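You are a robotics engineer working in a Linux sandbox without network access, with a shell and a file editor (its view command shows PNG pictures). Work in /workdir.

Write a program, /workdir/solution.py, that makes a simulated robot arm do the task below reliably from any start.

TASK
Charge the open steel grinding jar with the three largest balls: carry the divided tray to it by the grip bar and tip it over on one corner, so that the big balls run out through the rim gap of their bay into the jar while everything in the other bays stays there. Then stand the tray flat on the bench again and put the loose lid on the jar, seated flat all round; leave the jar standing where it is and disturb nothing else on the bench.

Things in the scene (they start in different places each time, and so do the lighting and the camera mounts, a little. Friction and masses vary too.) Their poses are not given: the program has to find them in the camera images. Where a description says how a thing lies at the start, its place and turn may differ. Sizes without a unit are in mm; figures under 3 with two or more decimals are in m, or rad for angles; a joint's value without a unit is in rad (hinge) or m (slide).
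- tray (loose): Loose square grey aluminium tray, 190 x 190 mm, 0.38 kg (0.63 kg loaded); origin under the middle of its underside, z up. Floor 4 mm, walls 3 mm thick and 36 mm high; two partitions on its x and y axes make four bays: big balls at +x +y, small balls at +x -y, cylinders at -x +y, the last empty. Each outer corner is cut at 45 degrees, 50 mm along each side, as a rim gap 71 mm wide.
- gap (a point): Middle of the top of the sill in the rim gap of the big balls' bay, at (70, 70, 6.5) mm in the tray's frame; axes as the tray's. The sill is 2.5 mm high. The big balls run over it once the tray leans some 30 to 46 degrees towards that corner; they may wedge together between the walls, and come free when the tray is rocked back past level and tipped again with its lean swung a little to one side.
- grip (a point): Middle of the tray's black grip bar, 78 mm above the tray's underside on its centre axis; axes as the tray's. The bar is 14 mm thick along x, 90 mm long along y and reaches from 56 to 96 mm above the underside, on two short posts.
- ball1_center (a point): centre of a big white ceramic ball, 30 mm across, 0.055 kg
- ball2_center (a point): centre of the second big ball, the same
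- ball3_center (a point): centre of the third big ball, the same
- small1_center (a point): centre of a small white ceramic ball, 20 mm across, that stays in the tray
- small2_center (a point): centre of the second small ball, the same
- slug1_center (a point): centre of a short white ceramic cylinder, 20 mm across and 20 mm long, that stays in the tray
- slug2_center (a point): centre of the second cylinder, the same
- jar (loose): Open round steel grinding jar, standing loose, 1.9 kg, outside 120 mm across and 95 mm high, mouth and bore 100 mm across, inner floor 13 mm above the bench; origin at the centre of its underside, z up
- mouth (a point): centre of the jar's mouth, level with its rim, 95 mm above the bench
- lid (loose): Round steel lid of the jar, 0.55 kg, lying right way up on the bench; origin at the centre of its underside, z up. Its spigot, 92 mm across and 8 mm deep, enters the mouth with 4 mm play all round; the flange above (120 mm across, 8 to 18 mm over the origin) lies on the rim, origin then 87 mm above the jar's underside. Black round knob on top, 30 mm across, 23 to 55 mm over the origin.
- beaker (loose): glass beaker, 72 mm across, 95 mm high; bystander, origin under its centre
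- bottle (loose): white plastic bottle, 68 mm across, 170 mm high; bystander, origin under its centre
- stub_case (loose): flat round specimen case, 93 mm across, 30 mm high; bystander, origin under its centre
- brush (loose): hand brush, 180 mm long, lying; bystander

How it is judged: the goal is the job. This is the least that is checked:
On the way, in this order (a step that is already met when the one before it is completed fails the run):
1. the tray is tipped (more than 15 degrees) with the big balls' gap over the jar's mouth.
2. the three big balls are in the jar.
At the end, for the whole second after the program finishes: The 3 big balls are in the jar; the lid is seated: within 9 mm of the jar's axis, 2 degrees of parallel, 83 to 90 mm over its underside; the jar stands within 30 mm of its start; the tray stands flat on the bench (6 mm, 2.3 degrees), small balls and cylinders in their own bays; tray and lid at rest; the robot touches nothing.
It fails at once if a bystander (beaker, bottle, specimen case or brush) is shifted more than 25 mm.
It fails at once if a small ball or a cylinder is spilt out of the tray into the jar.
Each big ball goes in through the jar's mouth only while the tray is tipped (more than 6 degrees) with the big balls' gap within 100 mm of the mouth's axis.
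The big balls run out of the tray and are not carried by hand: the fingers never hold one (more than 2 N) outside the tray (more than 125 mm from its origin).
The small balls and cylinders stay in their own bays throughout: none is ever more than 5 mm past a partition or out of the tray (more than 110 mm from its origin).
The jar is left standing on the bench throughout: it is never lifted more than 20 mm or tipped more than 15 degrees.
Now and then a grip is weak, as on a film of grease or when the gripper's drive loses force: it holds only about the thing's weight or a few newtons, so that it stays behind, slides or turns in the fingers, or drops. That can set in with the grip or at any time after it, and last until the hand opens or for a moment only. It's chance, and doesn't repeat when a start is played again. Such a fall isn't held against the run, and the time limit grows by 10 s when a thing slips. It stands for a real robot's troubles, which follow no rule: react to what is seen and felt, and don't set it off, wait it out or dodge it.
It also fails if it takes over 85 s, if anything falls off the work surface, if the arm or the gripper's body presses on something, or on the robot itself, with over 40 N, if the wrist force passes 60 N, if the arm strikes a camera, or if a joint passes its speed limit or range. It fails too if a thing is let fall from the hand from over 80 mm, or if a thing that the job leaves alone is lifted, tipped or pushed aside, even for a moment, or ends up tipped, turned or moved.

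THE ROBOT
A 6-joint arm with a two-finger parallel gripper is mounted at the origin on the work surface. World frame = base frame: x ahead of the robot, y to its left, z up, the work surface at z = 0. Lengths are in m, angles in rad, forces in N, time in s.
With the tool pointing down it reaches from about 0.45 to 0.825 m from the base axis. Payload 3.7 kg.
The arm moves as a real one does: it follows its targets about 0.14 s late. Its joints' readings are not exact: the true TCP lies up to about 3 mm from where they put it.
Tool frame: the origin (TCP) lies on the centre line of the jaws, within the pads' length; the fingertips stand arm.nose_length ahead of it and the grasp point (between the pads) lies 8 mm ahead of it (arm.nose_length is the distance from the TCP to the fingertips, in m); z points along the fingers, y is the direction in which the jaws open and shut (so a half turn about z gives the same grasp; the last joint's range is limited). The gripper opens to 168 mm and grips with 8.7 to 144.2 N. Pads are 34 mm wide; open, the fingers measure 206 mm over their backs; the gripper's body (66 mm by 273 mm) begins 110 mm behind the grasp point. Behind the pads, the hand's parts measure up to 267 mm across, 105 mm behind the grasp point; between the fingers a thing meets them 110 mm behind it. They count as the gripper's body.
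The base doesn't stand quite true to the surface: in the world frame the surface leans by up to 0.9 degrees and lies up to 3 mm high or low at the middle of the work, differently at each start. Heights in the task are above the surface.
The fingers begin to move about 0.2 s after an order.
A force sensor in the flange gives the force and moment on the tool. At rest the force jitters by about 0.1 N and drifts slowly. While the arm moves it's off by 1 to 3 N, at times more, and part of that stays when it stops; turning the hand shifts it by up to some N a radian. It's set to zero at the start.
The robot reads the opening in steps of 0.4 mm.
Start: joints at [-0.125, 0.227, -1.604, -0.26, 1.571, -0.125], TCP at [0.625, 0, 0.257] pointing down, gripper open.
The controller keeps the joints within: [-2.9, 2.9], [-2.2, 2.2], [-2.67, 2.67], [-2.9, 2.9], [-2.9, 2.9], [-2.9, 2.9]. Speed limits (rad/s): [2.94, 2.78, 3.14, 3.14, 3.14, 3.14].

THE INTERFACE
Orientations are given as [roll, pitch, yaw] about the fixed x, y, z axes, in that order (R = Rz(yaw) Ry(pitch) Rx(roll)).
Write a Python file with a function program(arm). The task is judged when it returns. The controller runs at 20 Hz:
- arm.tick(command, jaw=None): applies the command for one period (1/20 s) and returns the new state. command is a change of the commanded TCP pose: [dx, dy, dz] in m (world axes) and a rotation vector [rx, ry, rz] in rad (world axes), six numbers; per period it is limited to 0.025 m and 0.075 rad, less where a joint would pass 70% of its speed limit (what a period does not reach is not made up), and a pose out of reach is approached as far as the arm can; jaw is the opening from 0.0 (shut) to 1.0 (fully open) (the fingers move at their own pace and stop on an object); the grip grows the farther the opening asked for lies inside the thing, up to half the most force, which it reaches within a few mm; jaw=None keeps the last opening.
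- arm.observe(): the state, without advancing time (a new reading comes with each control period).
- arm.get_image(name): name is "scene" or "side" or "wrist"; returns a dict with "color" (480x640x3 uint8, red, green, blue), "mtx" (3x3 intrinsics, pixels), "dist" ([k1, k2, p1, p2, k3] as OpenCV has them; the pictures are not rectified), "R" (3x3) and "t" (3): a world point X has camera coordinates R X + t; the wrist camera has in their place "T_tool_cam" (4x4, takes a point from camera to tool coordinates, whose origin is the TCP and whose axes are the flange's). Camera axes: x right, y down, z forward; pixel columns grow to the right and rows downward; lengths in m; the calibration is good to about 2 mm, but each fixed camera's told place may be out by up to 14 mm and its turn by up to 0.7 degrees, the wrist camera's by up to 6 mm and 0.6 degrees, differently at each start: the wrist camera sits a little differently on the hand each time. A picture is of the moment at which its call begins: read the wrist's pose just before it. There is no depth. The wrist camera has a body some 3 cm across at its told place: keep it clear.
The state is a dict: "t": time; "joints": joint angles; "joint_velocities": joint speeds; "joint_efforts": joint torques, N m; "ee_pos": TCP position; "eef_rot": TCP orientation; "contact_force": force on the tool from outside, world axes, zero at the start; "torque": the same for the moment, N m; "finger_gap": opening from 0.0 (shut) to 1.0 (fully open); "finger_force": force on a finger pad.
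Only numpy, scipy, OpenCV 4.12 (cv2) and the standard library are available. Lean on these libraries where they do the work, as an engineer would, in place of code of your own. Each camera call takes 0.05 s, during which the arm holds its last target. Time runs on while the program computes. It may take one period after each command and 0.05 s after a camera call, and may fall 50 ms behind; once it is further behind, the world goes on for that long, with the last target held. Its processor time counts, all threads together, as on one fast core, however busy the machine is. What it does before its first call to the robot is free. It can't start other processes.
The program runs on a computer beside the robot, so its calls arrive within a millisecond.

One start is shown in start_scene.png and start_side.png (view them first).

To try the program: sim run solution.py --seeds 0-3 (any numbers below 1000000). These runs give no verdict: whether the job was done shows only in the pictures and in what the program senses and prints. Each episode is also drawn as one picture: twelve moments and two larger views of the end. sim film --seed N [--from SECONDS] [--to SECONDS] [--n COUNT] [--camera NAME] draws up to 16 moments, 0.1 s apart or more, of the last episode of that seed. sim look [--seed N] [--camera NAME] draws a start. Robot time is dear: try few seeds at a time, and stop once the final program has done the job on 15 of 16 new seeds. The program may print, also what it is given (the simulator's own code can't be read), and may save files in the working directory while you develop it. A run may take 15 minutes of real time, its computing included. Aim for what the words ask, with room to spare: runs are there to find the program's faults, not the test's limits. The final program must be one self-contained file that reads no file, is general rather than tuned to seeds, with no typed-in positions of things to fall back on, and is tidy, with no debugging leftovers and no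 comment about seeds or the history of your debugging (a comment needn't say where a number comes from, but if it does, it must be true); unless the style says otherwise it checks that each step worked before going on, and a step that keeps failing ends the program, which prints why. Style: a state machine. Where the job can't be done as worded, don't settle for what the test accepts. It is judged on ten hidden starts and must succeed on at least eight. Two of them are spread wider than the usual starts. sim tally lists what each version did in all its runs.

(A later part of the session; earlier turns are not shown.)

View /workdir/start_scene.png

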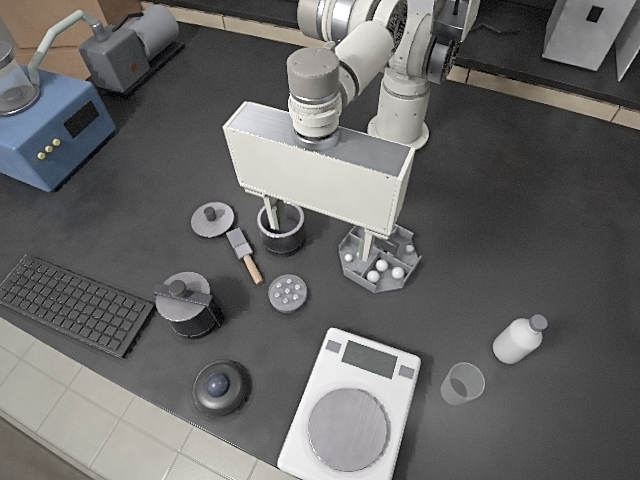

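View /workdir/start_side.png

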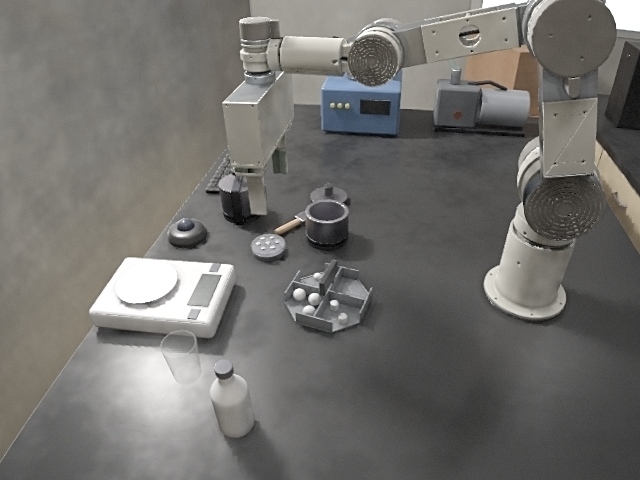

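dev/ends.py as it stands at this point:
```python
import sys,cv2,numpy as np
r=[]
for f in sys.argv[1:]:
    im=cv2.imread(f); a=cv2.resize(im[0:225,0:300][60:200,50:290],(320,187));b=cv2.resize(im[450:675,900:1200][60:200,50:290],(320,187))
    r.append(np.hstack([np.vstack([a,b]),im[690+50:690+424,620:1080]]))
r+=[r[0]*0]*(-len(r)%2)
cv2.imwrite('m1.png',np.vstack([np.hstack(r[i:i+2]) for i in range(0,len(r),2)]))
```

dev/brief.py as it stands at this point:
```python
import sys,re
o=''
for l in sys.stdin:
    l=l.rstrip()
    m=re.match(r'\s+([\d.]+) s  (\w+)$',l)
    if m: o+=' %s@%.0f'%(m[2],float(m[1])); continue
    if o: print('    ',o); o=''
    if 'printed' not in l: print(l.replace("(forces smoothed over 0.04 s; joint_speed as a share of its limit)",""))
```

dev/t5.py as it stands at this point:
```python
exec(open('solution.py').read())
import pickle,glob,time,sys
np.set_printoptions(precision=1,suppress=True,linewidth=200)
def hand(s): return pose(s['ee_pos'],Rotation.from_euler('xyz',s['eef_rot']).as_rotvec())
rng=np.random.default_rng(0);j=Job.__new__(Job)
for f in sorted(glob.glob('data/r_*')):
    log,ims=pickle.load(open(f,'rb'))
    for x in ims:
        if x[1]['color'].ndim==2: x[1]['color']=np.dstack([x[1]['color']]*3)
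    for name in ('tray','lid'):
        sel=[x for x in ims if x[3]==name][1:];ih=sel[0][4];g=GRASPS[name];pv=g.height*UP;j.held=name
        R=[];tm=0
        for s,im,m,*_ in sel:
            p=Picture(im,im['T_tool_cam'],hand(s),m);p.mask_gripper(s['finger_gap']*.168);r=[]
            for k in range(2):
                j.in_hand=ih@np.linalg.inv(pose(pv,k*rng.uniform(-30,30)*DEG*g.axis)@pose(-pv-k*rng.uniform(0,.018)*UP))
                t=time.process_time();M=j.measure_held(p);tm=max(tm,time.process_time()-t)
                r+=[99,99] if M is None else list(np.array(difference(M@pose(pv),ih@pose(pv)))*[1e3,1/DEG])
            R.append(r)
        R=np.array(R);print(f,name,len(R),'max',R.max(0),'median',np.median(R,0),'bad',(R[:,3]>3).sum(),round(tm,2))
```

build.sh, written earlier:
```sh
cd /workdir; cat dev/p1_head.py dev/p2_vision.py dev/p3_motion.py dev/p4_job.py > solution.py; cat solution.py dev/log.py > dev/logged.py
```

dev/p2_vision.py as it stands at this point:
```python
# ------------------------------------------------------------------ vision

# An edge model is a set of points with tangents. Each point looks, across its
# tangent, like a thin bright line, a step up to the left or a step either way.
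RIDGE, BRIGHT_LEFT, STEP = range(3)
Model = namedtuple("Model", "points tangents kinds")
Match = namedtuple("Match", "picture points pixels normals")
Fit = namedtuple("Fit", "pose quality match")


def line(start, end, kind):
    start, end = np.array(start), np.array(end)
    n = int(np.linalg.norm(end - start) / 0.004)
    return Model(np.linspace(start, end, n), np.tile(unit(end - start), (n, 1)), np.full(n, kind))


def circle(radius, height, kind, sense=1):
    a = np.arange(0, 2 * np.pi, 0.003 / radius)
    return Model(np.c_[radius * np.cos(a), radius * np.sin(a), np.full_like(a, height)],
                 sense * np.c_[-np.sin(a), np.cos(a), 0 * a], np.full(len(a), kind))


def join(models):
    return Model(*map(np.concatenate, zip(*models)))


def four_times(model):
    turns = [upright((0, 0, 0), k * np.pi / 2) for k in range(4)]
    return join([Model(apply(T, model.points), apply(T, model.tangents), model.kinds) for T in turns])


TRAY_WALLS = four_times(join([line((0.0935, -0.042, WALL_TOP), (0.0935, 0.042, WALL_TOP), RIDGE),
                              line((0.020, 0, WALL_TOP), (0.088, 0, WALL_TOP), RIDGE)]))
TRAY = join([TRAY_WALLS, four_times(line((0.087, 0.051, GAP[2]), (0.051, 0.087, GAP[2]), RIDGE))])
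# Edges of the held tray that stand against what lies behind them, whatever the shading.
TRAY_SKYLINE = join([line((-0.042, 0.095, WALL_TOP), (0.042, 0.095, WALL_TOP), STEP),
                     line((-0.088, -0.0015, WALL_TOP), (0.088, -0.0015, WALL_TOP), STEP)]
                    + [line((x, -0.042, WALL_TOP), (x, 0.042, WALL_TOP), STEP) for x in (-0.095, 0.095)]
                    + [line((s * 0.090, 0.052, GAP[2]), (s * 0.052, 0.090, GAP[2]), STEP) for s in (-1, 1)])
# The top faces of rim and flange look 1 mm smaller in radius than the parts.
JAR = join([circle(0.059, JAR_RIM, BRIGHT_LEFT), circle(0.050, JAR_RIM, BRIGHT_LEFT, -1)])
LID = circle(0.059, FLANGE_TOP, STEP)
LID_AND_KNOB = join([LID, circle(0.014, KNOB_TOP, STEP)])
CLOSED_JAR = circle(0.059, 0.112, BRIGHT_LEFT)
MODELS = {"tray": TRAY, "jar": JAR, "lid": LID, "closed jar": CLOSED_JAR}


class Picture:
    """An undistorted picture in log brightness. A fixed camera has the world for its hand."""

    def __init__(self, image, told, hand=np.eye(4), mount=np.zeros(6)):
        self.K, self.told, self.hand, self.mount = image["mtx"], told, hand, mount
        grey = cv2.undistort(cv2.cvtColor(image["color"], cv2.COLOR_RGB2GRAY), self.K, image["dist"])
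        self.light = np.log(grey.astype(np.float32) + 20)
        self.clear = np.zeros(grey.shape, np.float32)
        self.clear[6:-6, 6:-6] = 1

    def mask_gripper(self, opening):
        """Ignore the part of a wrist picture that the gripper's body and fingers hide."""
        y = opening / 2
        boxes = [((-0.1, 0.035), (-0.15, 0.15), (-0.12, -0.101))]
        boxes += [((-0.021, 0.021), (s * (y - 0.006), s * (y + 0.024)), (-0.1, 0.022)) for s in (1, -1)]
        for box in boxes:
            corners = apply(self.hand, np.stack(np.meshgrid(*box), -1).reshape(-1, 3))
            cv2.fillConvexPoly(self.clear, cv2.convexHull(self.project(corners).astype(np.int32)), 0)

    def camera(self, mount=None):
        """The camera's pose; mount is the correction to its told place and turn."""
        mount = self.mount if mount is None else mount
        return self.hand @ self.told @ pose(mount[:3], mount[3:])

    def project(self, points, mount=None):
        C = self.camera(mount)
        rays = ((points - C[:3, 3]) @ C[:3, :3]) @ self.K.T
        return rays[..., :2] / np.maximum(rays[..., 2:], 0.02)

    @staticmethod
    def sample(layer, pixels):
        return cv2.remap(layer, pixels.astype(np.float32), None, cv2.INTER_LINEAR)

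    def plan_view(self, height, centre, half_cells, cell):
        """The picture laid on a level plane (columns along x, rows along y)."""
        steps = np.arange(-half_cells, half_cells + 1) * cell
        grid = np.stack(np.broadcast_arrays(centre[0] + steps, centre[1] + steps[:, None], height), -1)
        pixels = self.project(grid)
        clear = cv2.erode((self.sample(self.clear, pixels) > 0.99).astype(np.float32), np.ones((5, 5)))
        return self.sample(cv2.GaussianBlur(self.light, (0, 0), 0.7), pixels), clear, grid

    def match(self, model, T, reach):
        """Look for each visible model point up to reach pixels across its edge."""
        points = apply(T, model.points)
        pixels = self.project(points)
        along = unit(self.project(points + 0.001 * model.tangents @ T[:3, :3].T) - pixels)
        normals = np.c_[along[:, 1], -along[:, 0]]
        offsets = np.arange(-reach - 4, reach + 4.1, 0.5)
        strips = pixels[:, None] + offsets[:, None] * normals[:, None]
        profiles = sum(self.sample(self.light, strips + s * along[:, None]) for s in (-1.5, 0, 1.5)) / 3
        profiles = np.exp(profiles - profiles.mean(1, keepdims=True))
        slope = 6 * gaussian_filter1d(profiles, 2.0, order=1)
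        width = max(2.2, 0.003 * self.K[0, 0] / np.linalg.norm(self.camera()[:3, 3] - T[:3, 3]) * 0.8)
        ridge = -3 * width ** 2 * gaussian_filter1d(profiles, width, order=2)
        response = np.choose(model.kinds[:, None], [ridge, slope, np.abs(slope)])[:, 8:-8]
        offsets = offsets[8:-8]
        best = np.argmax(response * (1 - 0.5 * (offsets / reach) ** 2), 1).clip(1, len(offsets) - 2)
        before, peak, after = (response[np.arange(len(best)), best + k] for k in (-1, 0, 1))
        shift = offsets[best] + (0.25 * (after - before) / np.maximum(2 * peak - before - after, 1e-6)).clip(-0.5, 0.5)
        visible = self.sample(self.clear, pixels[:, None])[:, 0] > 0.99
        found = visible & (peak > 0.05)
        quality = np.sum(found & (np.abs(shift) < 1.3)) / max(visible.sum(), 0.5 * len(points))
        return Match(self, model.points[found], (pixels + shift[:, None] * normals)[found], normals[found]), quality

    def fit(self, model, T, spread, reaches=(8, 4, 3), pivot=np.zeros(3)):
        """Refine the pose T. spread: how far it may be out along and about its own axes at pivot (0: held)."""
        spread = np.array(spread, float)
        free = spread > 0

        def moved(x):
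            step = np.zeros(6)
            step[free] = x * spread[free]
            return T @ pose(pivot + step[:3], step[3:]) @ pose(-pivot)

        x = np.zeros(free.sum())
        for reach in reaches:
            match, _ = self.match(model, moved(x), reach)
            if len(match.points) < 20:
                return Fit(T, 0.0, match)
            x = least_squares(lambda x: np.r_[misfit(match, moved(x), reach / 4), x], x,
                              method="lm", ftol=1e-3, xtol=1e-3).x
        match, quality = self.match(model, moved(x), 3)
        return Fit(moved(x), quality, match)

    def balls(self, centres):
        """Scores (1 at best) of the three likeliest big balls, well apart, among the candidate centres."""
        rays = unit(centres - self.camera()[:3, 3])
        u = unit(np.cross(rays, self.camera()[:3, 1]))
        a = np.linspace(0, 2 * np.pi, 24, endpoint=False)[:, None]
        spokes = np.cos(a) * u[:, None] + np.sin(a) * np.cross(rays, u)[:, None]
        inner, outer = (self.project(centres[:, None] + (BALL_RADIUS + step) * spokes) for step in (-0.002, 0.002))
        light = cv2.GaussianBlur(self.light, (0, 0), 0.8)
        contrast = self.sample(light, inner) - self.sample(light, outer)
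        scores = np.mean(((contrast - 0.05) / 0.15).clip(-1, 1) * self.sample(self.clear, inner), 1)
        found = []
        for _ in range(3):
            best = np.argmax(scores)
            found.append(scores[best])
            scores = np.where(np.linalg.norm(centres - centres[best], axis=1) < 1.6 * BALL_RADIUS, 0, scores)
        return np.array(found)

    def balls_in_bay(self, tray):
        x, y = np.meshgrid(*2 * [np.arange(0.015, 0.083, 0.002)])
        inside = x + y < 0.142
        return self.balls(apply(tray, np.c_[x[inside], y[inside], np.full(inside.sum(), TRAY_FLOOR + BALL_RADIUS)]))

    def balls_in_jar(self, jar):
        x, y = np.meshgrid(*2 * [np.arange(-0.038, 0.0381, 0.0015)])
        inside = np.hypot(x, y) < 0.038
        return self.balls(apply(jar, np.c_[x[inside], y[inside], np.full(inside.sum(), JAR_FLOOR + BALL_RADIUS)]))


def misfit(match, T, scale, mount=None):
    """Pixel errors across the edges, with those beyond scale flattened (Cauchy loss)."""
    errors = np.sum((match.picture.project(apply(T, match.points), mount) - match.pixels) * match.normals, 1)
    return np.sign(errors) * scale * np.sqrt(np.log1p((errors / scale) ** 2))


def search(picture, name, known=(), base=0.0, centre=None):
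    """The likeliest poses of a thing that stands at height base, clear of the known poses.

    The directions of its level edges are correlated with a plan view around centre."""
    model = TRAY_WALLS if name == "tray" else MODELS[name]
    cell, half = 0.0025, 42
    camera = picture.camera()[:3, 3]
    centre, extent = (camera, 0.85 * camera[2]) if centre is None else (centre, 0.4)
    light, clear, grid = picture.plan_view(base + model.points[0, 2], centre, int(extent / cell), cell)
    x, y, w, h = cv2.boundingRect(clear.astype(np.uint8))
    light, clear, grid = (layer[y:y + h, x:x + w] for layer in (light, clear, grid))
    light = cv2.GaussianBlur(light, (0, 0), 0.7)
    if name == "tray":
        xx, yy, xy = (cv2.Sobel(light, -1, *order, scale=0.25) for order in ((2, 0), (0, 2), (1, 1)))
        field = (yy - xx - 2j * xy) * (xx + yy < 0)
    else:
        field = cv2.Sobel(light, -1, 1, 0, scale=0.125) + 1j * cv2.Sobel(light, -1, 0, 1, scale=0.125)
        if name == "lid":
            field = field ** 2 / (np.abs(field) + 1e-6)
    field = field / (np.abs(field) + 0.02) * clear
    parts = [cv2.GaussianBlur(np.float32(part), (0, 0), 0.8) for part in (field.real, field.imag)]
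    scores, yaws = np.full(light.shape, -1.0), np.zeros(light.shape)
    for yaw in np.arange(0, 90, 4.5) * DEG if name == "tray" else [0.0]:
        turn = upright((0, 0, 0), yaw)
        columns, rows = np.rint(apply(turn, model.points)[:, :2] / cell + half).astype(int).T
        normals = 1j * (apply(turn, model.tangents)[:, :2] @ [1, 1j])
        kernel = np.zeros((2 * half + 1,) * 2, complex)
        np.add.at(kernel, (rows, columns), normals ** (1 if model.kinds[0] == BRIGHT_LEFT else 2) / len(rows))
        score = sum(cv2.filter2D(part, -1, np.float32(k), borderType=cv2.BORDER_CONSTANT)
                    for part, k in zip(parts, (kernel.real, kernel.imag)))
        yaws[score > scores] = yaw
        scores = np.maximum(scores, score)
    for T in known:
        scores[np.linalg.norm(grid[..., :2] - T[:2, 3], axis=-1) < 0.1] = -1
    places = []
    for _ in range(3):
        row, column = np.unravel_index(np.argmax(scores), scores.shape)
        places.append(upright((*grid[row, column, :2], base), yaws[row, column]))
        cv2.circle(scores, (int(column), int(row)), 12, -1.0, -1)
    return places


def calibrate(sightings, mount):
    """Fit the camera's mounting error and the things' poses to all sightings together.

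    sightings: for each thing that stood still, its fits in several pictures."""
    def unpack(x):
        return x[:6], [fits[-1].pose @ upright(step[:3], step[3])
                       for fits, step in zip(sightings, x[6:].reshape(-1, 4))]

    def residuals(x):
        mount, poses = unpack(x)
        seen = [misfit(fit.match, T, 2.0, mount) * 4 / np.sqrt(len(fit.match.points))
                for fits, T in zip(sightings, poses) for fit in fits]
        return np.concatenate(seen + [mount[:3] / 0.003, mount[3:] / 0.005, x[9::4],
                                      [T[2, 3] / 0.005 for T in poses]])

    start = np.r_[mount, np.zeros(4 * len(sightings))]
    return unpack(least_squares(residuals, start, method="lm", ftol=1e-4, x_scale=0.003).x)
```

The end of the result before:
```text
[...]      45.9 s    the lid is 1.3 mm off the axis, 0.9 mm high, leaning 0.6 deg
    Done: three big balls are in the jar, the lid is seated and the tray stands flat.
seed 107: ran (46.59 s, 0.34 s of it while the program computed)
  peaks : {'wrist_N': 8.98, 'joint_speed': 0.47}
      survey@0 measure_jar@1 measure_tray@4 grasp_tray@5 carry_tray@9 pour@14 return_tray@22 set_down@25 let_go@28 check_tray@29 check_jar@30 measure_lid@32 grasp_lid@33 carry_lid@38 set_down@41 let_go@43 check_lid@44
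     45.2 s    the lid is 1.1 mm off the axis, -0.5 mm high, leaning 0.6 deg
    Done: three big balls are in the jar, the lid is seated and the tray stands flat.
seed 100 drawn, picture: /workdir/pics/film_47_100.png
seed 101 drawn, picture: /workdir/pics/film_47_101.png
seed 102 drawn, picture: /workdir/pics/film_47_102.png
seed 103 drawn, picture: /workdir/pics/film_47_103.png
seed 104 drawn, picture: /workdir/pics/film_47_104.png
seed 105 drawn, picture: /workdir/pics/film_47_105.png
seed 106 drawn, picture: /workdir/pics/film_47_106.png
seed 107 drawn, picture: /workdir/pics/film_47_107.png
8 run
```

```bash
cd /workdir; sim film --seed 100 --from 15 --to 21 --n 12 --camera wrist; python3 dev/ends.py pics/film_47_10{0..7}.png; cat > dev/t8.py <<'E'
exec(open('solution.py').read())
import pickle,glob
np.set_printoptions(precision=1,suppress=True,linewidth=200)
def hand(s): return pose(s['ee_pos'],Rotation.from_euler('xyz',s['eef_rot']).as_rotvec())
for f in sorted(glob.glob('data/r_*')):
    log,ims=pickle.load(open(f,'rb'));ims=[x for x in ims if 'T_tool_cam' in x[1]]
    for x in ims: x[1]['color']=np.dstack([x[1]['color']]*3)
    m=ims[-1][2];P=lambda x:Picture(x[1],x[1]['T_tool_cam'],hand(x[0]),m)
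    k=[i for i,x in enumerate(ims) if x[3]=='tray'][-1];J=ims[-1][5]['jar']
    z=[P(ims[i]).fit(M,J,(.01,.01,.03,0,0,0)).pose[2,3] for i in (1,k+2) for M in (circle(.059,JAR_RIM,BRIGHT_LEFT),circle(.05,JAR_RIM,BRIGHT_LEFT,-1))]
    L=P(ims[-1]);S=raised(J,LID_SEAT)
    zl=[L.fit(M,S,sp,(12,6,3)).pose[2,3]-LID_SEAT for M,sp in ((LID,(.01,.01,.03,0,0,0)),(LID_AND_KNOB,(*ANY_WAY[:5],0)))]
    print(f,'bundle',np.array([ims[k][5]['jar'][2,3],J[2,3]])*1e3,'outer/inner x2',np.array(z)*1e3,'lid',np.array(zl)*1e3)
    if '102095116' in f: cv2.imwrite('m0.png',np.hstack([cv2.resize(ims[i][1]['color'][60:290,200:440],None,fx=3.5,fy=3.5,interpolation=cv2.INTER_CUBIC) for i in (k+2,-1)]))
E
python3 dev/t8.py; ls -t pics | head -2
```

View /workdir/m0.png

View /workdir/m1.png

View /workdir/pics/part_2_100.png

```text
picture: /workdir/pics/part_2_100.png
data/r_101051704.pkl bundle [-2.8 -3. ] outer/inner x2 [-4.1 -2.6 -4.6 -2.2] lid [-2.8 -2.6]
data/r_102095116.pkl bundle [-3.4 -0.1] outer/inner x2 [-6.8 -4.2 -6.6 -3.6] lid [-4.1 -4.2]
data/r_103549171.pkl bundle [-0.1  0.5] outer/inner x2 [-1.3  0.6 -0.9  0.1] lid [0.7 0.5]
data/r_106160936.pkl bundle [1.8 1.7] outer/inner x2 [-0.4  2.3 -0.3  2.8] lid [1.6 1.6]
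data/r_109871347.pkl bundle [-0.5 -0.2] outer/inner x2 [-1.3  0.8 -1.7  0.9] lid [0.5 0.6]
data/r_112703706.pkl bundle [-1.9 -1.9] outer/inner x2 [-4.  -1.  -4.2 -0.2] lid [-1.6 -1.7]
data/r_114991442.pkl bundle [1.7 2. ] outer/inner x2 [1.6 2.9 1.2 3.2] lid [3.3 3.5]
data/r_116258526.pkl bundle [-0.2  1.2] outer/inner x2 [-1.3  1.5 -1.3  1.6] lid [1. 1.]
data/r_116600208.pkl bundle [-0.6  0.1] outer/inner x2 [-1.6  0.8 -1.7 -0.8] lid [0.5 0.6]
part_2_100.png
film_47_107.png
```

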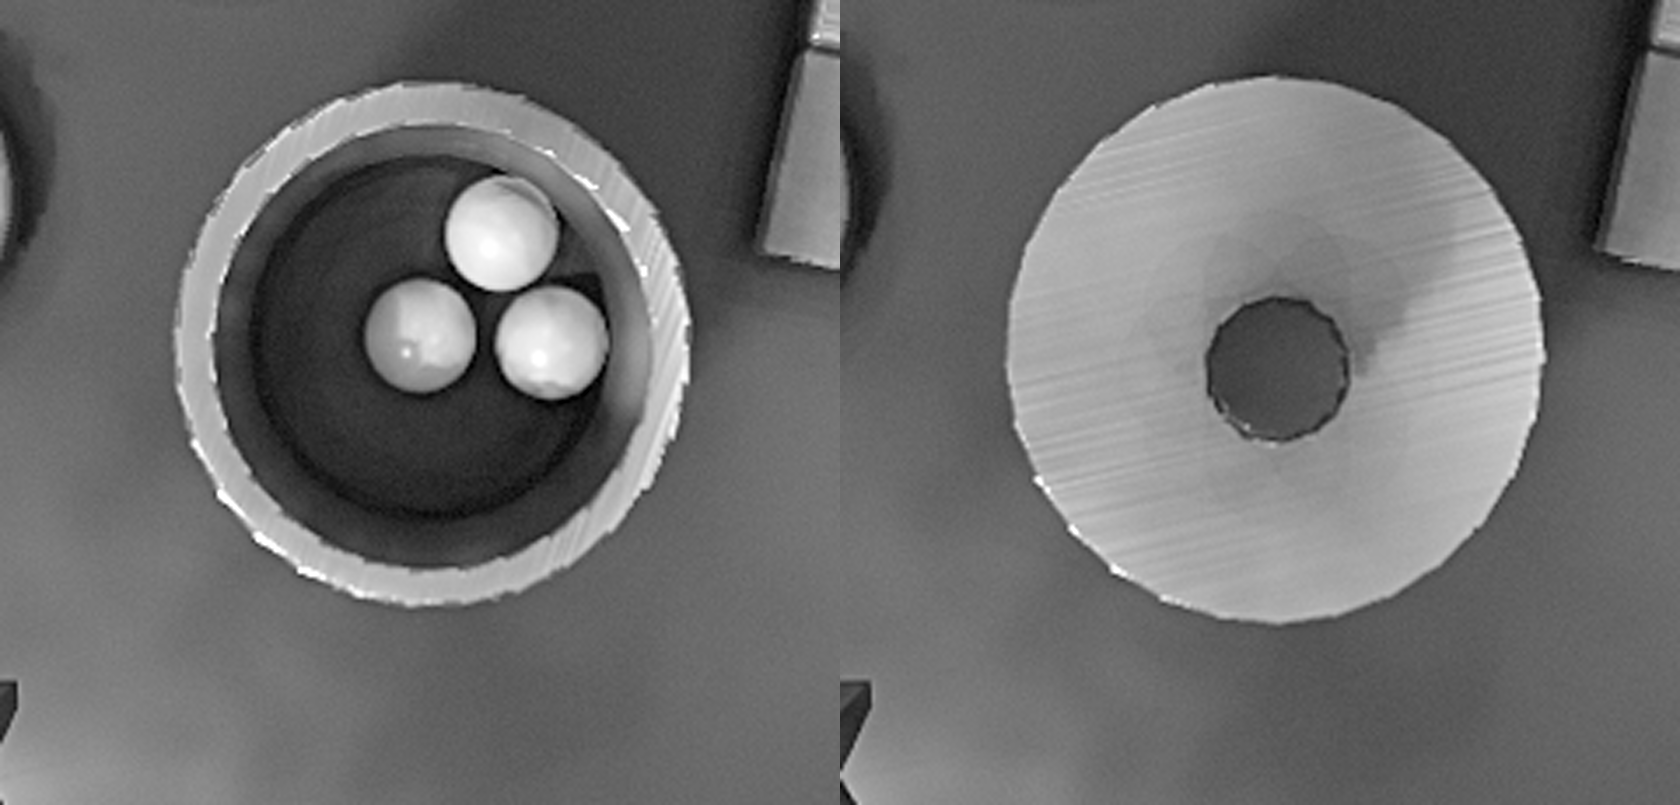

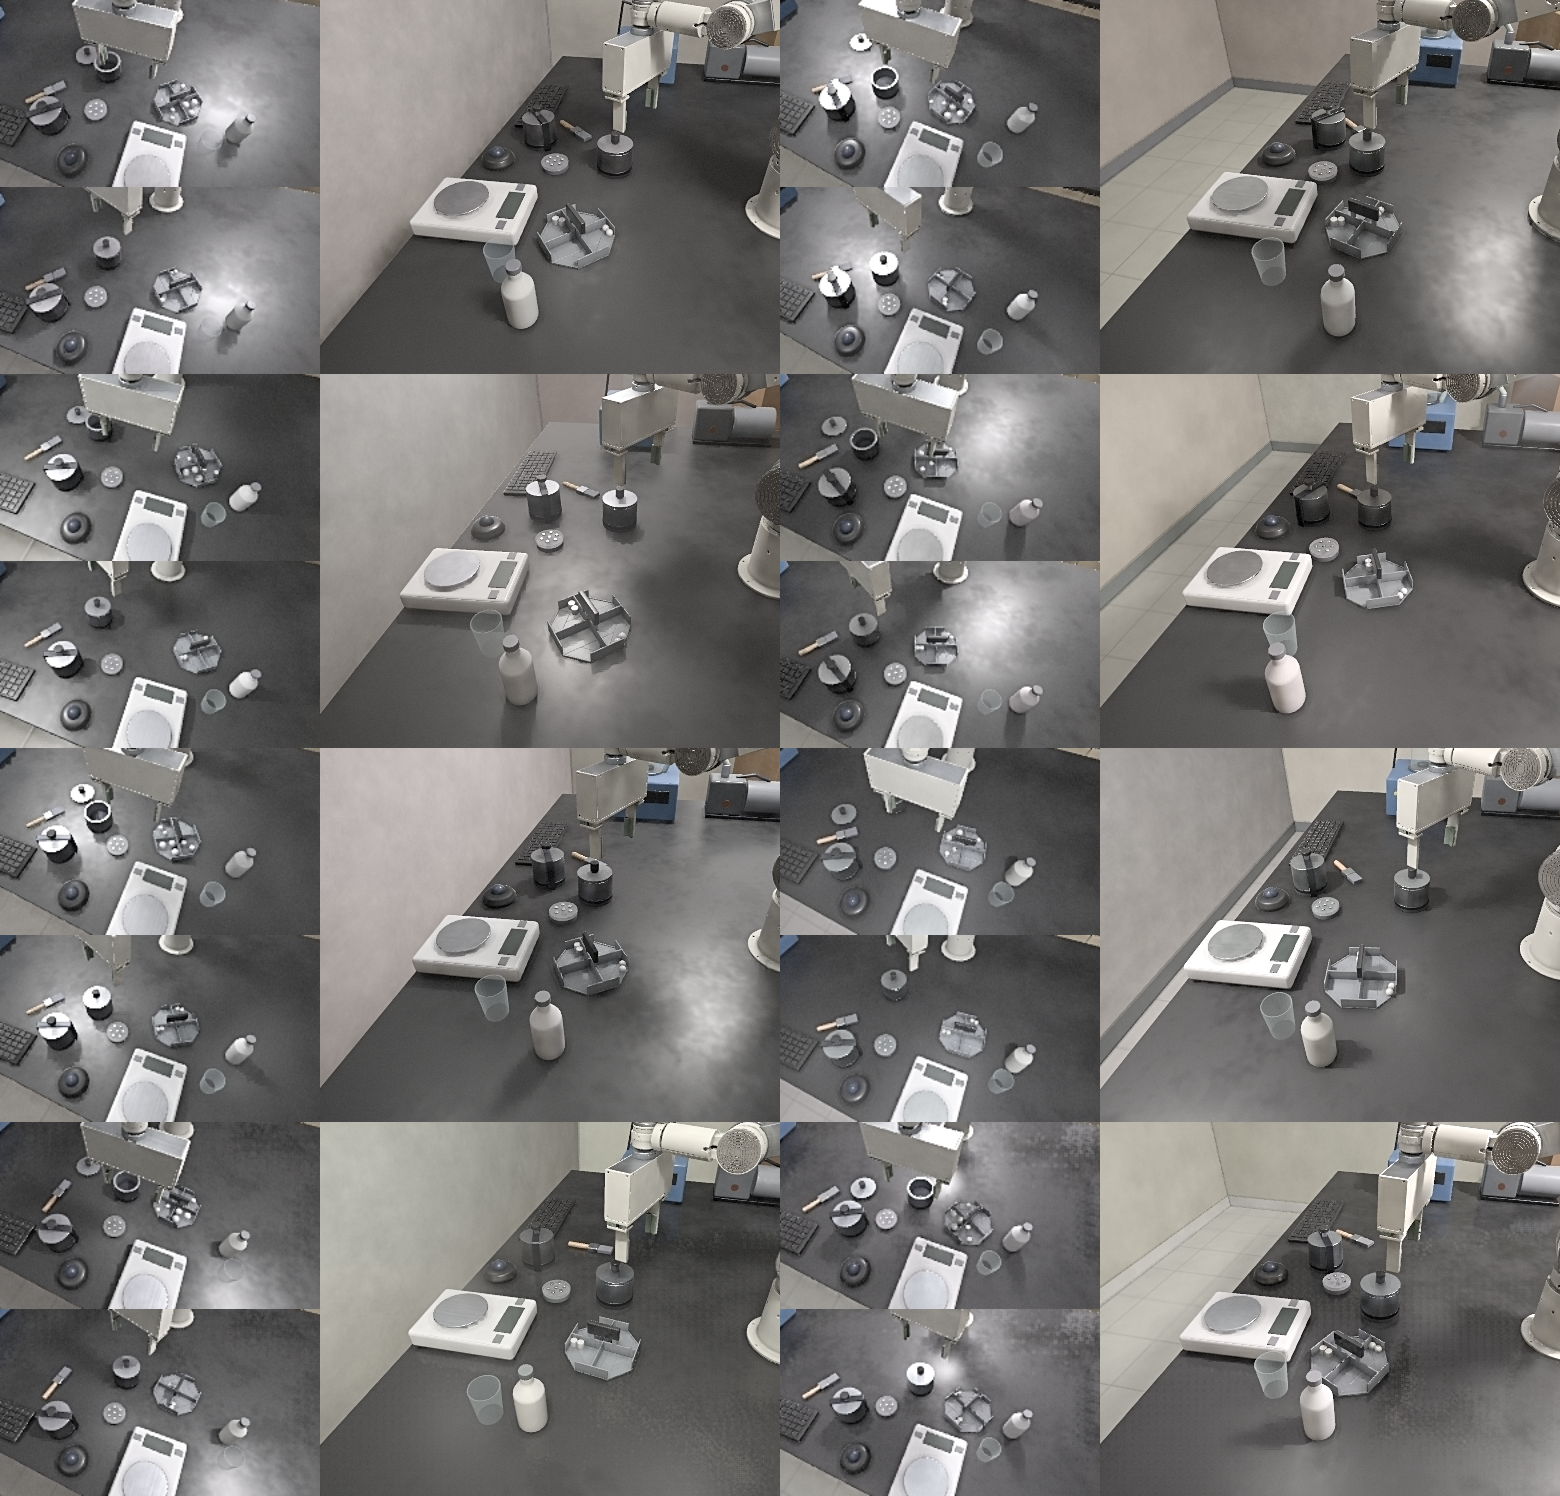

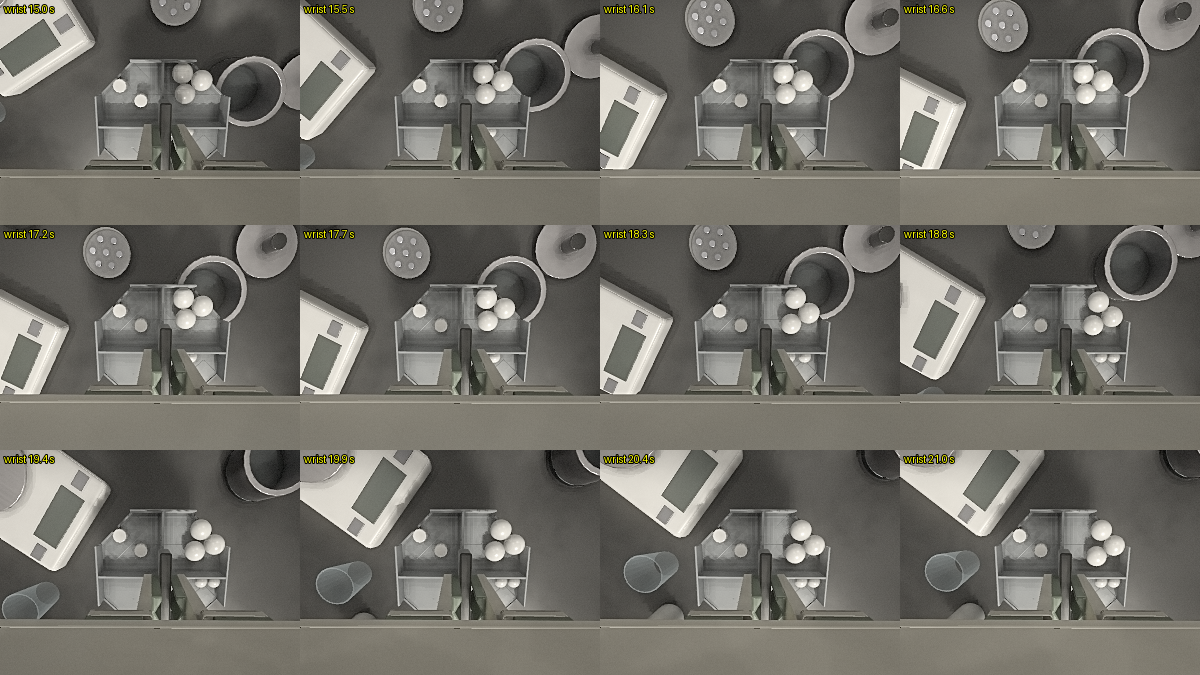

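```bash
cd /workdir; cat > dev/t9.py <<'E'
exec(open('solution.py').read())
import pickle
np.set_printoptions(precision=2,suppress=True,linewidth=200)
def hand(s): return pose(s['ee_pos'],Rotation.from_euler('xyz',s['eef_rot']).as_rotvec())
log,ims=pickle.load(open('data/r_102095116.pkl','rb'));ims=[x for x in ims if 'T_tool_cam' in x[1]]
for x in ims:
    x[1]['color']=np.dstack([x[1]['color']]*3)
    if not x[3]: print(round(x[0]['t'],1),x[2][:3]*1e3,x[2][3:]/DEG,{k:v[:3,3]*1e3 for k,v in x[5].items()})
k=[i for i,x in enumerate(ims) if x[3]=='tray'][-1];x=ims[k+2]
p=Picture(x[1],x[1]['T_tool_cam'],hand(x[0]),x[2]);f=p.fit(JAR,x[5]['jar'],standing('jar'),(14,6,3));print(f.pose[:3,3]*1e3)
m,T=calibrate([[f]],x[2]);print(m*1e3,T[0][:3,3]*1e3)
E
python3 dev/t9.py; sim run dev/logged.py --seeds 100 | python3 dev/brief.py
```

```text
1.2 [0. 0. 0.] [0. 0. 0.] {}
3.6 [-0.    0.18 -0.69] [0.02 0.02 0.01] {'jar': array([ 626.16, -225.46,   -0.05]), 'tray': array([515.57, 155.02,  -1.93])}
6.2 [-0.99  3.15 -1.11] [-0.15 -0.06 -0.02] {'jar': array([ 622.5 , -225.86,   -4.45]), 'tray': array([511.03, 157.02,  -0.69])}
12.9 [-0.35  3.5  -0.68] [-0.03 -0.04 -0.08] {'jar': array([ 623.29, -225.78,   -3.44]), 'tray': array([512.56, 156.03,  -0.76])}
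13.4 [-0.35  3.5  -0.68] [-0.03 -0.04 -0.08] {'jar': array([ 623.29, -225.78,   -3.44]), 'tray': array([510.25, 156.06,  -0.9 ])}
43.7 [-0.21  3.33 -0.91] [-0.05 -0.05 -0.1 ] {'jar': array([ 623.34, -225.73,   -3.38]), 'tray': array([512.88, 156.23,  -0.76])}
46.8 [-0.21  3.33 -0.91] [-0.05 -0.05 -0.1 ] {'jar': array([ 623.34, -225.73,   -3.38]), 'tray': array([511.99, 155.88,  -0.98])}
48.0 [-0.36  3.52 -0.69] [-0.03 -0.04 -0.08] {'jar': array([ 624.7 , -226.81,   -0.07]), 'tray': array([511.99, 155.88,  -0.98])}
49.8 [-0.42  3.55 -0.68] [-0.02 -0.03 -0.08] {'jar': array([ 624.7 , -226.79,   -0.07]), 'tray': array([511.99, 155.88,  -0.98]), 'lid': array([ 514.68, -440.24,   -0.04])}
61.4 [-1.54  3.53 -1.32] [-0.05  0.08 -0.01] {'jar': array([ 624.83, -226.41,   -0.07]), 'tray': array([511.99, 155.88,  -0.98]), 'lid': array([ 625.09, -226.74,   86.93])}
[ 624.45 -226.75   -5.85]
[ 0.    0.01 -0.03  0.04  0.06  0.02] [ 627.51 -229.01   -0.07]
seed 100: ran (50.2 s, 1.05 s of it while the program computed)
  peaks : {'wrist_N': 10.51, 'joint_speed': 0.56}
      survey@0 measure_jar@1 measure_tray@4 grasp_tray@6 carry_tray@9 pour@17 return_tray@26 set_down@30 let_go@33 check_tray@34 check_jar@35 measure_lid@37 grasp_lid@38 carry_lid@42 set_down@45 let_go@47 check_lid@48
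     48.8 s    the lid is 0.6 mm off the axis, 0.6 mm high, leaning 0.8 deg
    Done: three big balls are in the jar, the lid is seated and the tray stands flat.
    LOG data/r_102794255.pkl
seed 100 drawn, picture: /workdir/pics/film_48_100.png
1 run
```

```bash
cd /workdir; sed -i 's|mount\[3:\] / 0.005, x\[9::4\],|mount[3:] / 0.005, x[9::4] / 0.01,|' dev/p2_vision.py; sh dev/build.sh; python3 dev/t9.py | tail -2; python3 dev/show.py data/r_102794255.pkl 14 23; sim film --seed 100 --from 16 --to 17.2 --n 2 --camera wrist
```

View /workdir/m0.png

```text
[ 624.45 -226.75   -5.85]
[ 0.    0.47 -1.85 -0.12  0.07  0.02] [ 627.08 -228.84   -5.31]
picture: /workdir/pics/part_3_100.png
Traceback (most recent call last):
  File "/workdir/dev/show.py", line 20, in <module>
    print(txt,'q %.2f'%f.quality,T[:3,3]*1e3,rotvec_of(T@np.linalg.inv(ih))/DEG,np.array([x[0] for x in B]),'F',s['contact_force'],round(s['finger_force'],1))
                                                                                          ~^^^
IndexError: invalid index to scalar variable.
```

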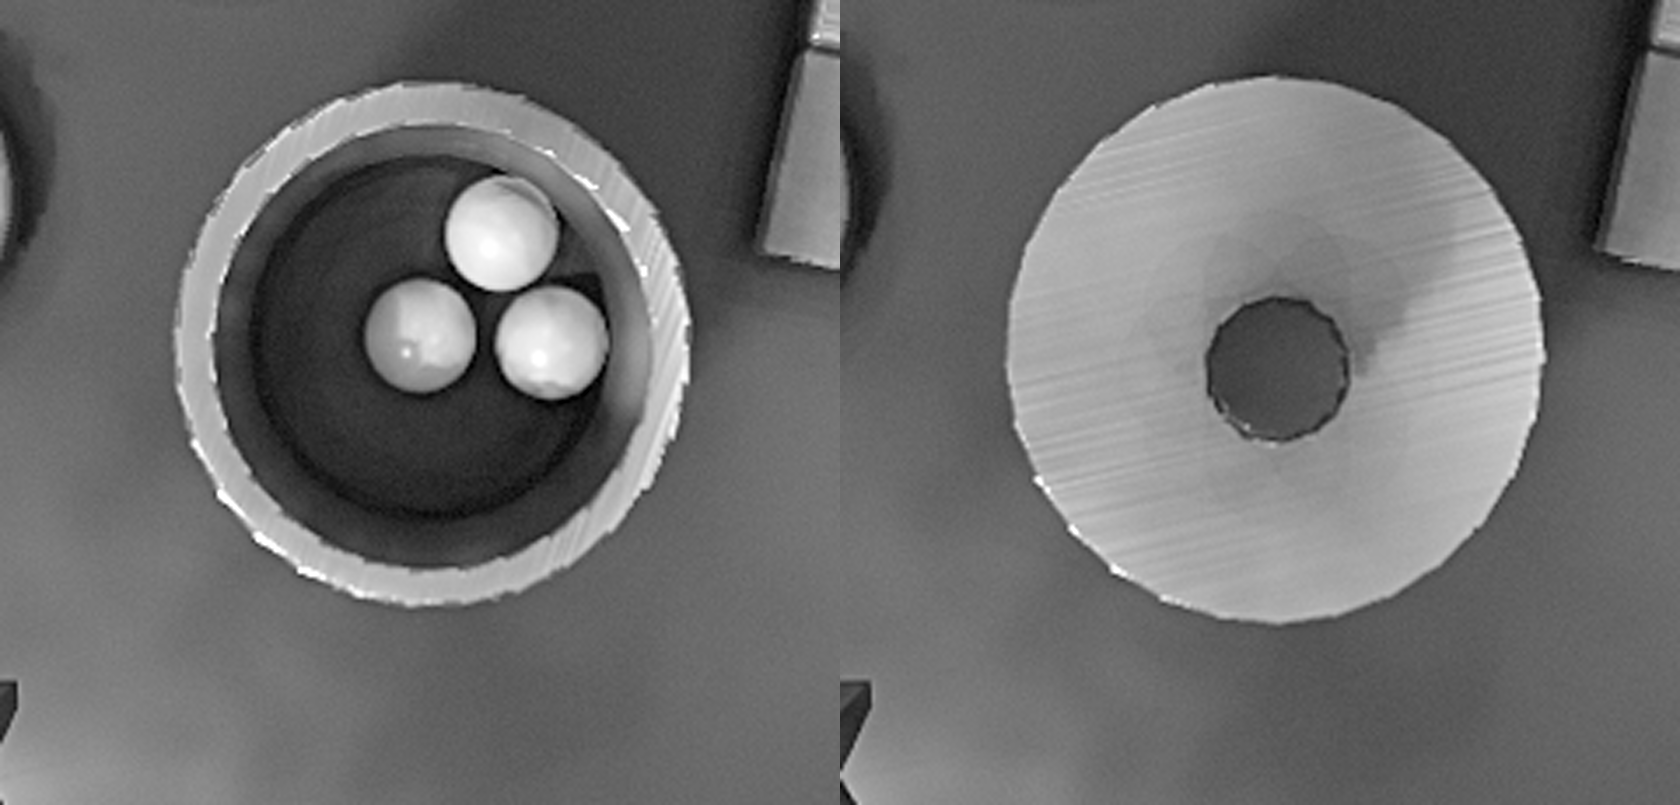

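```bash
cd /workdir; sed -i 's/np.array(\[x\[0\] for x in B\])/B/' dev/show.py; python3 dev/show.py data/r_102794255.pkl 14 23 | cut -c1-90; python3 dev/t5.py; python3 - <<'E'
import cv2,numpy as np
im=cv2.imread('pics/part_2_100.png');g=cv2.cvtColor(im,cv2.COLOR_BGR2GRAY)
T=[g[r*225:(r+1)*225,c*300:(c+1)*300] for r in range(3) for c in range(4)]
cv2.imwrite('m1.png',np.hstack([cv2.resize(np.dstack([T[a],T[b],T[b]])[45:175,80:245],None,fx=4,fy=4,interpolation=cv2.INTER_CUBIC) for a,b in ((0,2),(2,5),(2,11))]))
E
```

View /workdir/m1.png

```text
14.2 tilt 0.1 q 0.74 [-0.58 -1.7  84.02] [ 0.01 -0.64  0.  ] [1.   1.   0.38] F [ 1.15 -0.
14.6 tilt 0.1 q 0.71 [-0.84 -1.71 84.52] [ 0.01 -0.62 -0.  ] [1.   0.99 0.8 ] F [-0.71 -0.
15.0 tilt 0.1 q 0.70 [-0.58 -1.7  84.24] [ 0.   -0.39  0.  ] [1.   0.88 0.84] F [-3.17  2.
15.3 tilt 0.1 q 0.69 [-0.71 -1.7  84.33] [ 0.01 -0.66  0.  ] [1.   0.88 0.56] F [-2.77  1.
15.7 tilt 0.1 q 0.68 [-0.67 -1.7  84.82] [ 0.   -0.43  0.  ] [1.   0.92 0.57] F [-3.62  1.
16.5 tilt 0.1 q 0.67 [-0.65 -1.7  85.23] [ 0.   -0.37  0.  ] [0.98 0.92 0.57] F [-3.47  2.
16.8 tilt 0.1 q 0.66 [-0.64 -1.7  85.23] [ 0.   -0.35 -0.  ] [1.   0.92 0.57] F [-4.14  1.
17.2 tilt 0.1 q 0.67 [-0.64 -1.7  85.15] [ 0.   -0.36 -0.  ] [1.   0.92 0.57] F [-3.34  1.
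17.6 tilt 0.4 q 0.67 [-0.63 -1.7  85.2 ] [ 0.   -0.32  0.  ] [1.   0.92 0.56] F [-3.53  1.
18.0 tilt 1.1 q 0.66 [-0.64 -1.7  85.27] [ 0.  -0.3  0. ] [1.   0.92 0.56] F [-3.85  1.36 
18.7 tilt 2.6 q 0.66 [-0.67 -1.7  85.21] [ 0.   -0.32 -0.  ] [1.   1.   0.54] F [-4.12  1.
19.1 tilt 2.9 q 0.65 [-0.65 -1.7  85.24] [ 0.   -0.33  0.  ] [0.93 0.93 0.66] F [-3.76  1.
19.5 tilt 3.9 q 0.65 [-0.64 -1.7  85.32] [ 0.   -0.29 -0.  ] [0.92 0.9  0.78] F [-3.16  1.
19.8 tilt 6.8 q 0.61 [-0.67 -1.7  85.58] [ 0.   -0.35 -0.  ] [0.89 0.89 0.8 ] F [-3.89  1.
20.2 tilt 12.0 q 0.58 [-0.69 -1.7  86.  ] [ 0.   -0.29  0.  ] [0.92 0.78 0.75] F [-4.16  1
21.0 tilt 21.7 q 0.60 [-0.67 -1.7  85.87] [-0.    0.02  0.  ] [1.   0.75 0.36] F [-4.4   2
21.4 tilt 29.0 q 0.64 [-0.78 -1.71 86.79] [-0.    0.13 -0.  ] [0.79 0.14 0.05] F [-3.39  1
21.7 tilt 35.3 q 0.62 [-0.63 -1.7  86.67] [-0.01  0.44 -0.  ] [0.23 0.09 0.09] F [-3.41  2
22.1 tilt 41.7 q 0.66 [-0.74 -1.7  87.04] [-0.01  0.7  -0.  ] [0.2  0.13 0.09] F [-3.17  2
22.9 tilt 49.3 q 0.64 [-0.88 -1.71 86.82] [-0.01  0.45 -0.  ] [0.12 0.08 0.  ] F [-3.36  2
data/r_101051704.pkl tray 49 max [2.5 1.1 3.4 5.1] median [0.4 0.6 0.5 0.5] bad 1 0.16
data/r_101051704.pkl lid 12 max [0.6 0.2 1.8 4.6] median [0.5 0.  0.5 0.6] bad 1 0.08
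data/r_102095116.pkl tray 50 max [18.3  1.3 18.2  5.2] median [1.  0.4 1.  0.4] bad 1 0.16
data/r_102095116.pkl lid 11 max [0.5 0.3 1.9 3.3] median [0.3 0.2 0.7 0.6] bad 1 0.08
data/r_102794255.pkl tray 48 max [3.5 0.7 3.6 5.4] median [1.2 0.4 1.3 0.5] bad 1 0.16
data/r_102794255.pkl lid 10 max [0.5 0.2 1.5 1.1] median [0.2 0.1 0.5 0.5] bad 0 0.08
data/r_103549171.pkl tray 43 max [0.8 0.8 1.  1. ] median [0.6 0.5 0.6 0.6] bad 0 0.15
data/r_103549171.pkl lid 12 max [0.6 0.1 2.5 4.8] median [0.3 0.1 0.8 1.2] bad 3 0.08
data/r_106160936.pkl tray 46 max [4.4 0.9 4.9 1.9] median [1.4 0.5 1.6 0.7] bad 0 0.16
data/r_106160936.pkl lid 11 max [0.4 0.2 2.6 5.7] median [0.3 0.2 0.4 0.7] bad 1 0.07
data/r_109871347.pkl tray 42 max [ 1.9  1.2 13.8  2.3] median [0.5 0.5 0.6 0.6] bad 0 0.13
data/r_109871347.pkl lid 11 max [0.9 0.1 4.  5.9] median [0.2 0.1 0.5 0.6] bad 1 0.08
data/r_112703706.pkl tray 53 max [99. 99. 99. 99.] median [1.5 0.8 1.4 0.8] bad 1 0.15
data/r_112703706.pkl lid 24 max [ 6.  12.   5.1 13.5] median [0.6 0.3 0.6 0.8] bad 1 0.08
data/r_114991442.pkl tray 67 max [16.1  2.9 16.1  1.7] median [2.9 0.8 2.9 0.9] bad 0 0.14
data/r_114991442.pkl lid 12 max [0.6 0.2 1.4 2.7] median [0.  0.  0.5 0.6] bad 0 0.07
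data/r_116258526.pkl tray 44 max [3.2 1.1 3.2 1.4] median [0.8 0.4 0.8 0.4] bad 0 0.15
data/r_116258526.pkl lid 11 max [0.5 0.2 2.3 3.8] median [0.3 0.1 0.6 0.9] bad 1 0.08
data/r_116600208.pkl tray 47 max [0.6 0.5 1.7 3.2] median [0.4 0.3 0.4 0.3] bad 1 0.14
data/r_116600208.pkl lid 11 max [0.8 0.1 1.2 2.1] median [0.1 0.  0.4 0.6] bad 0 0.08
```

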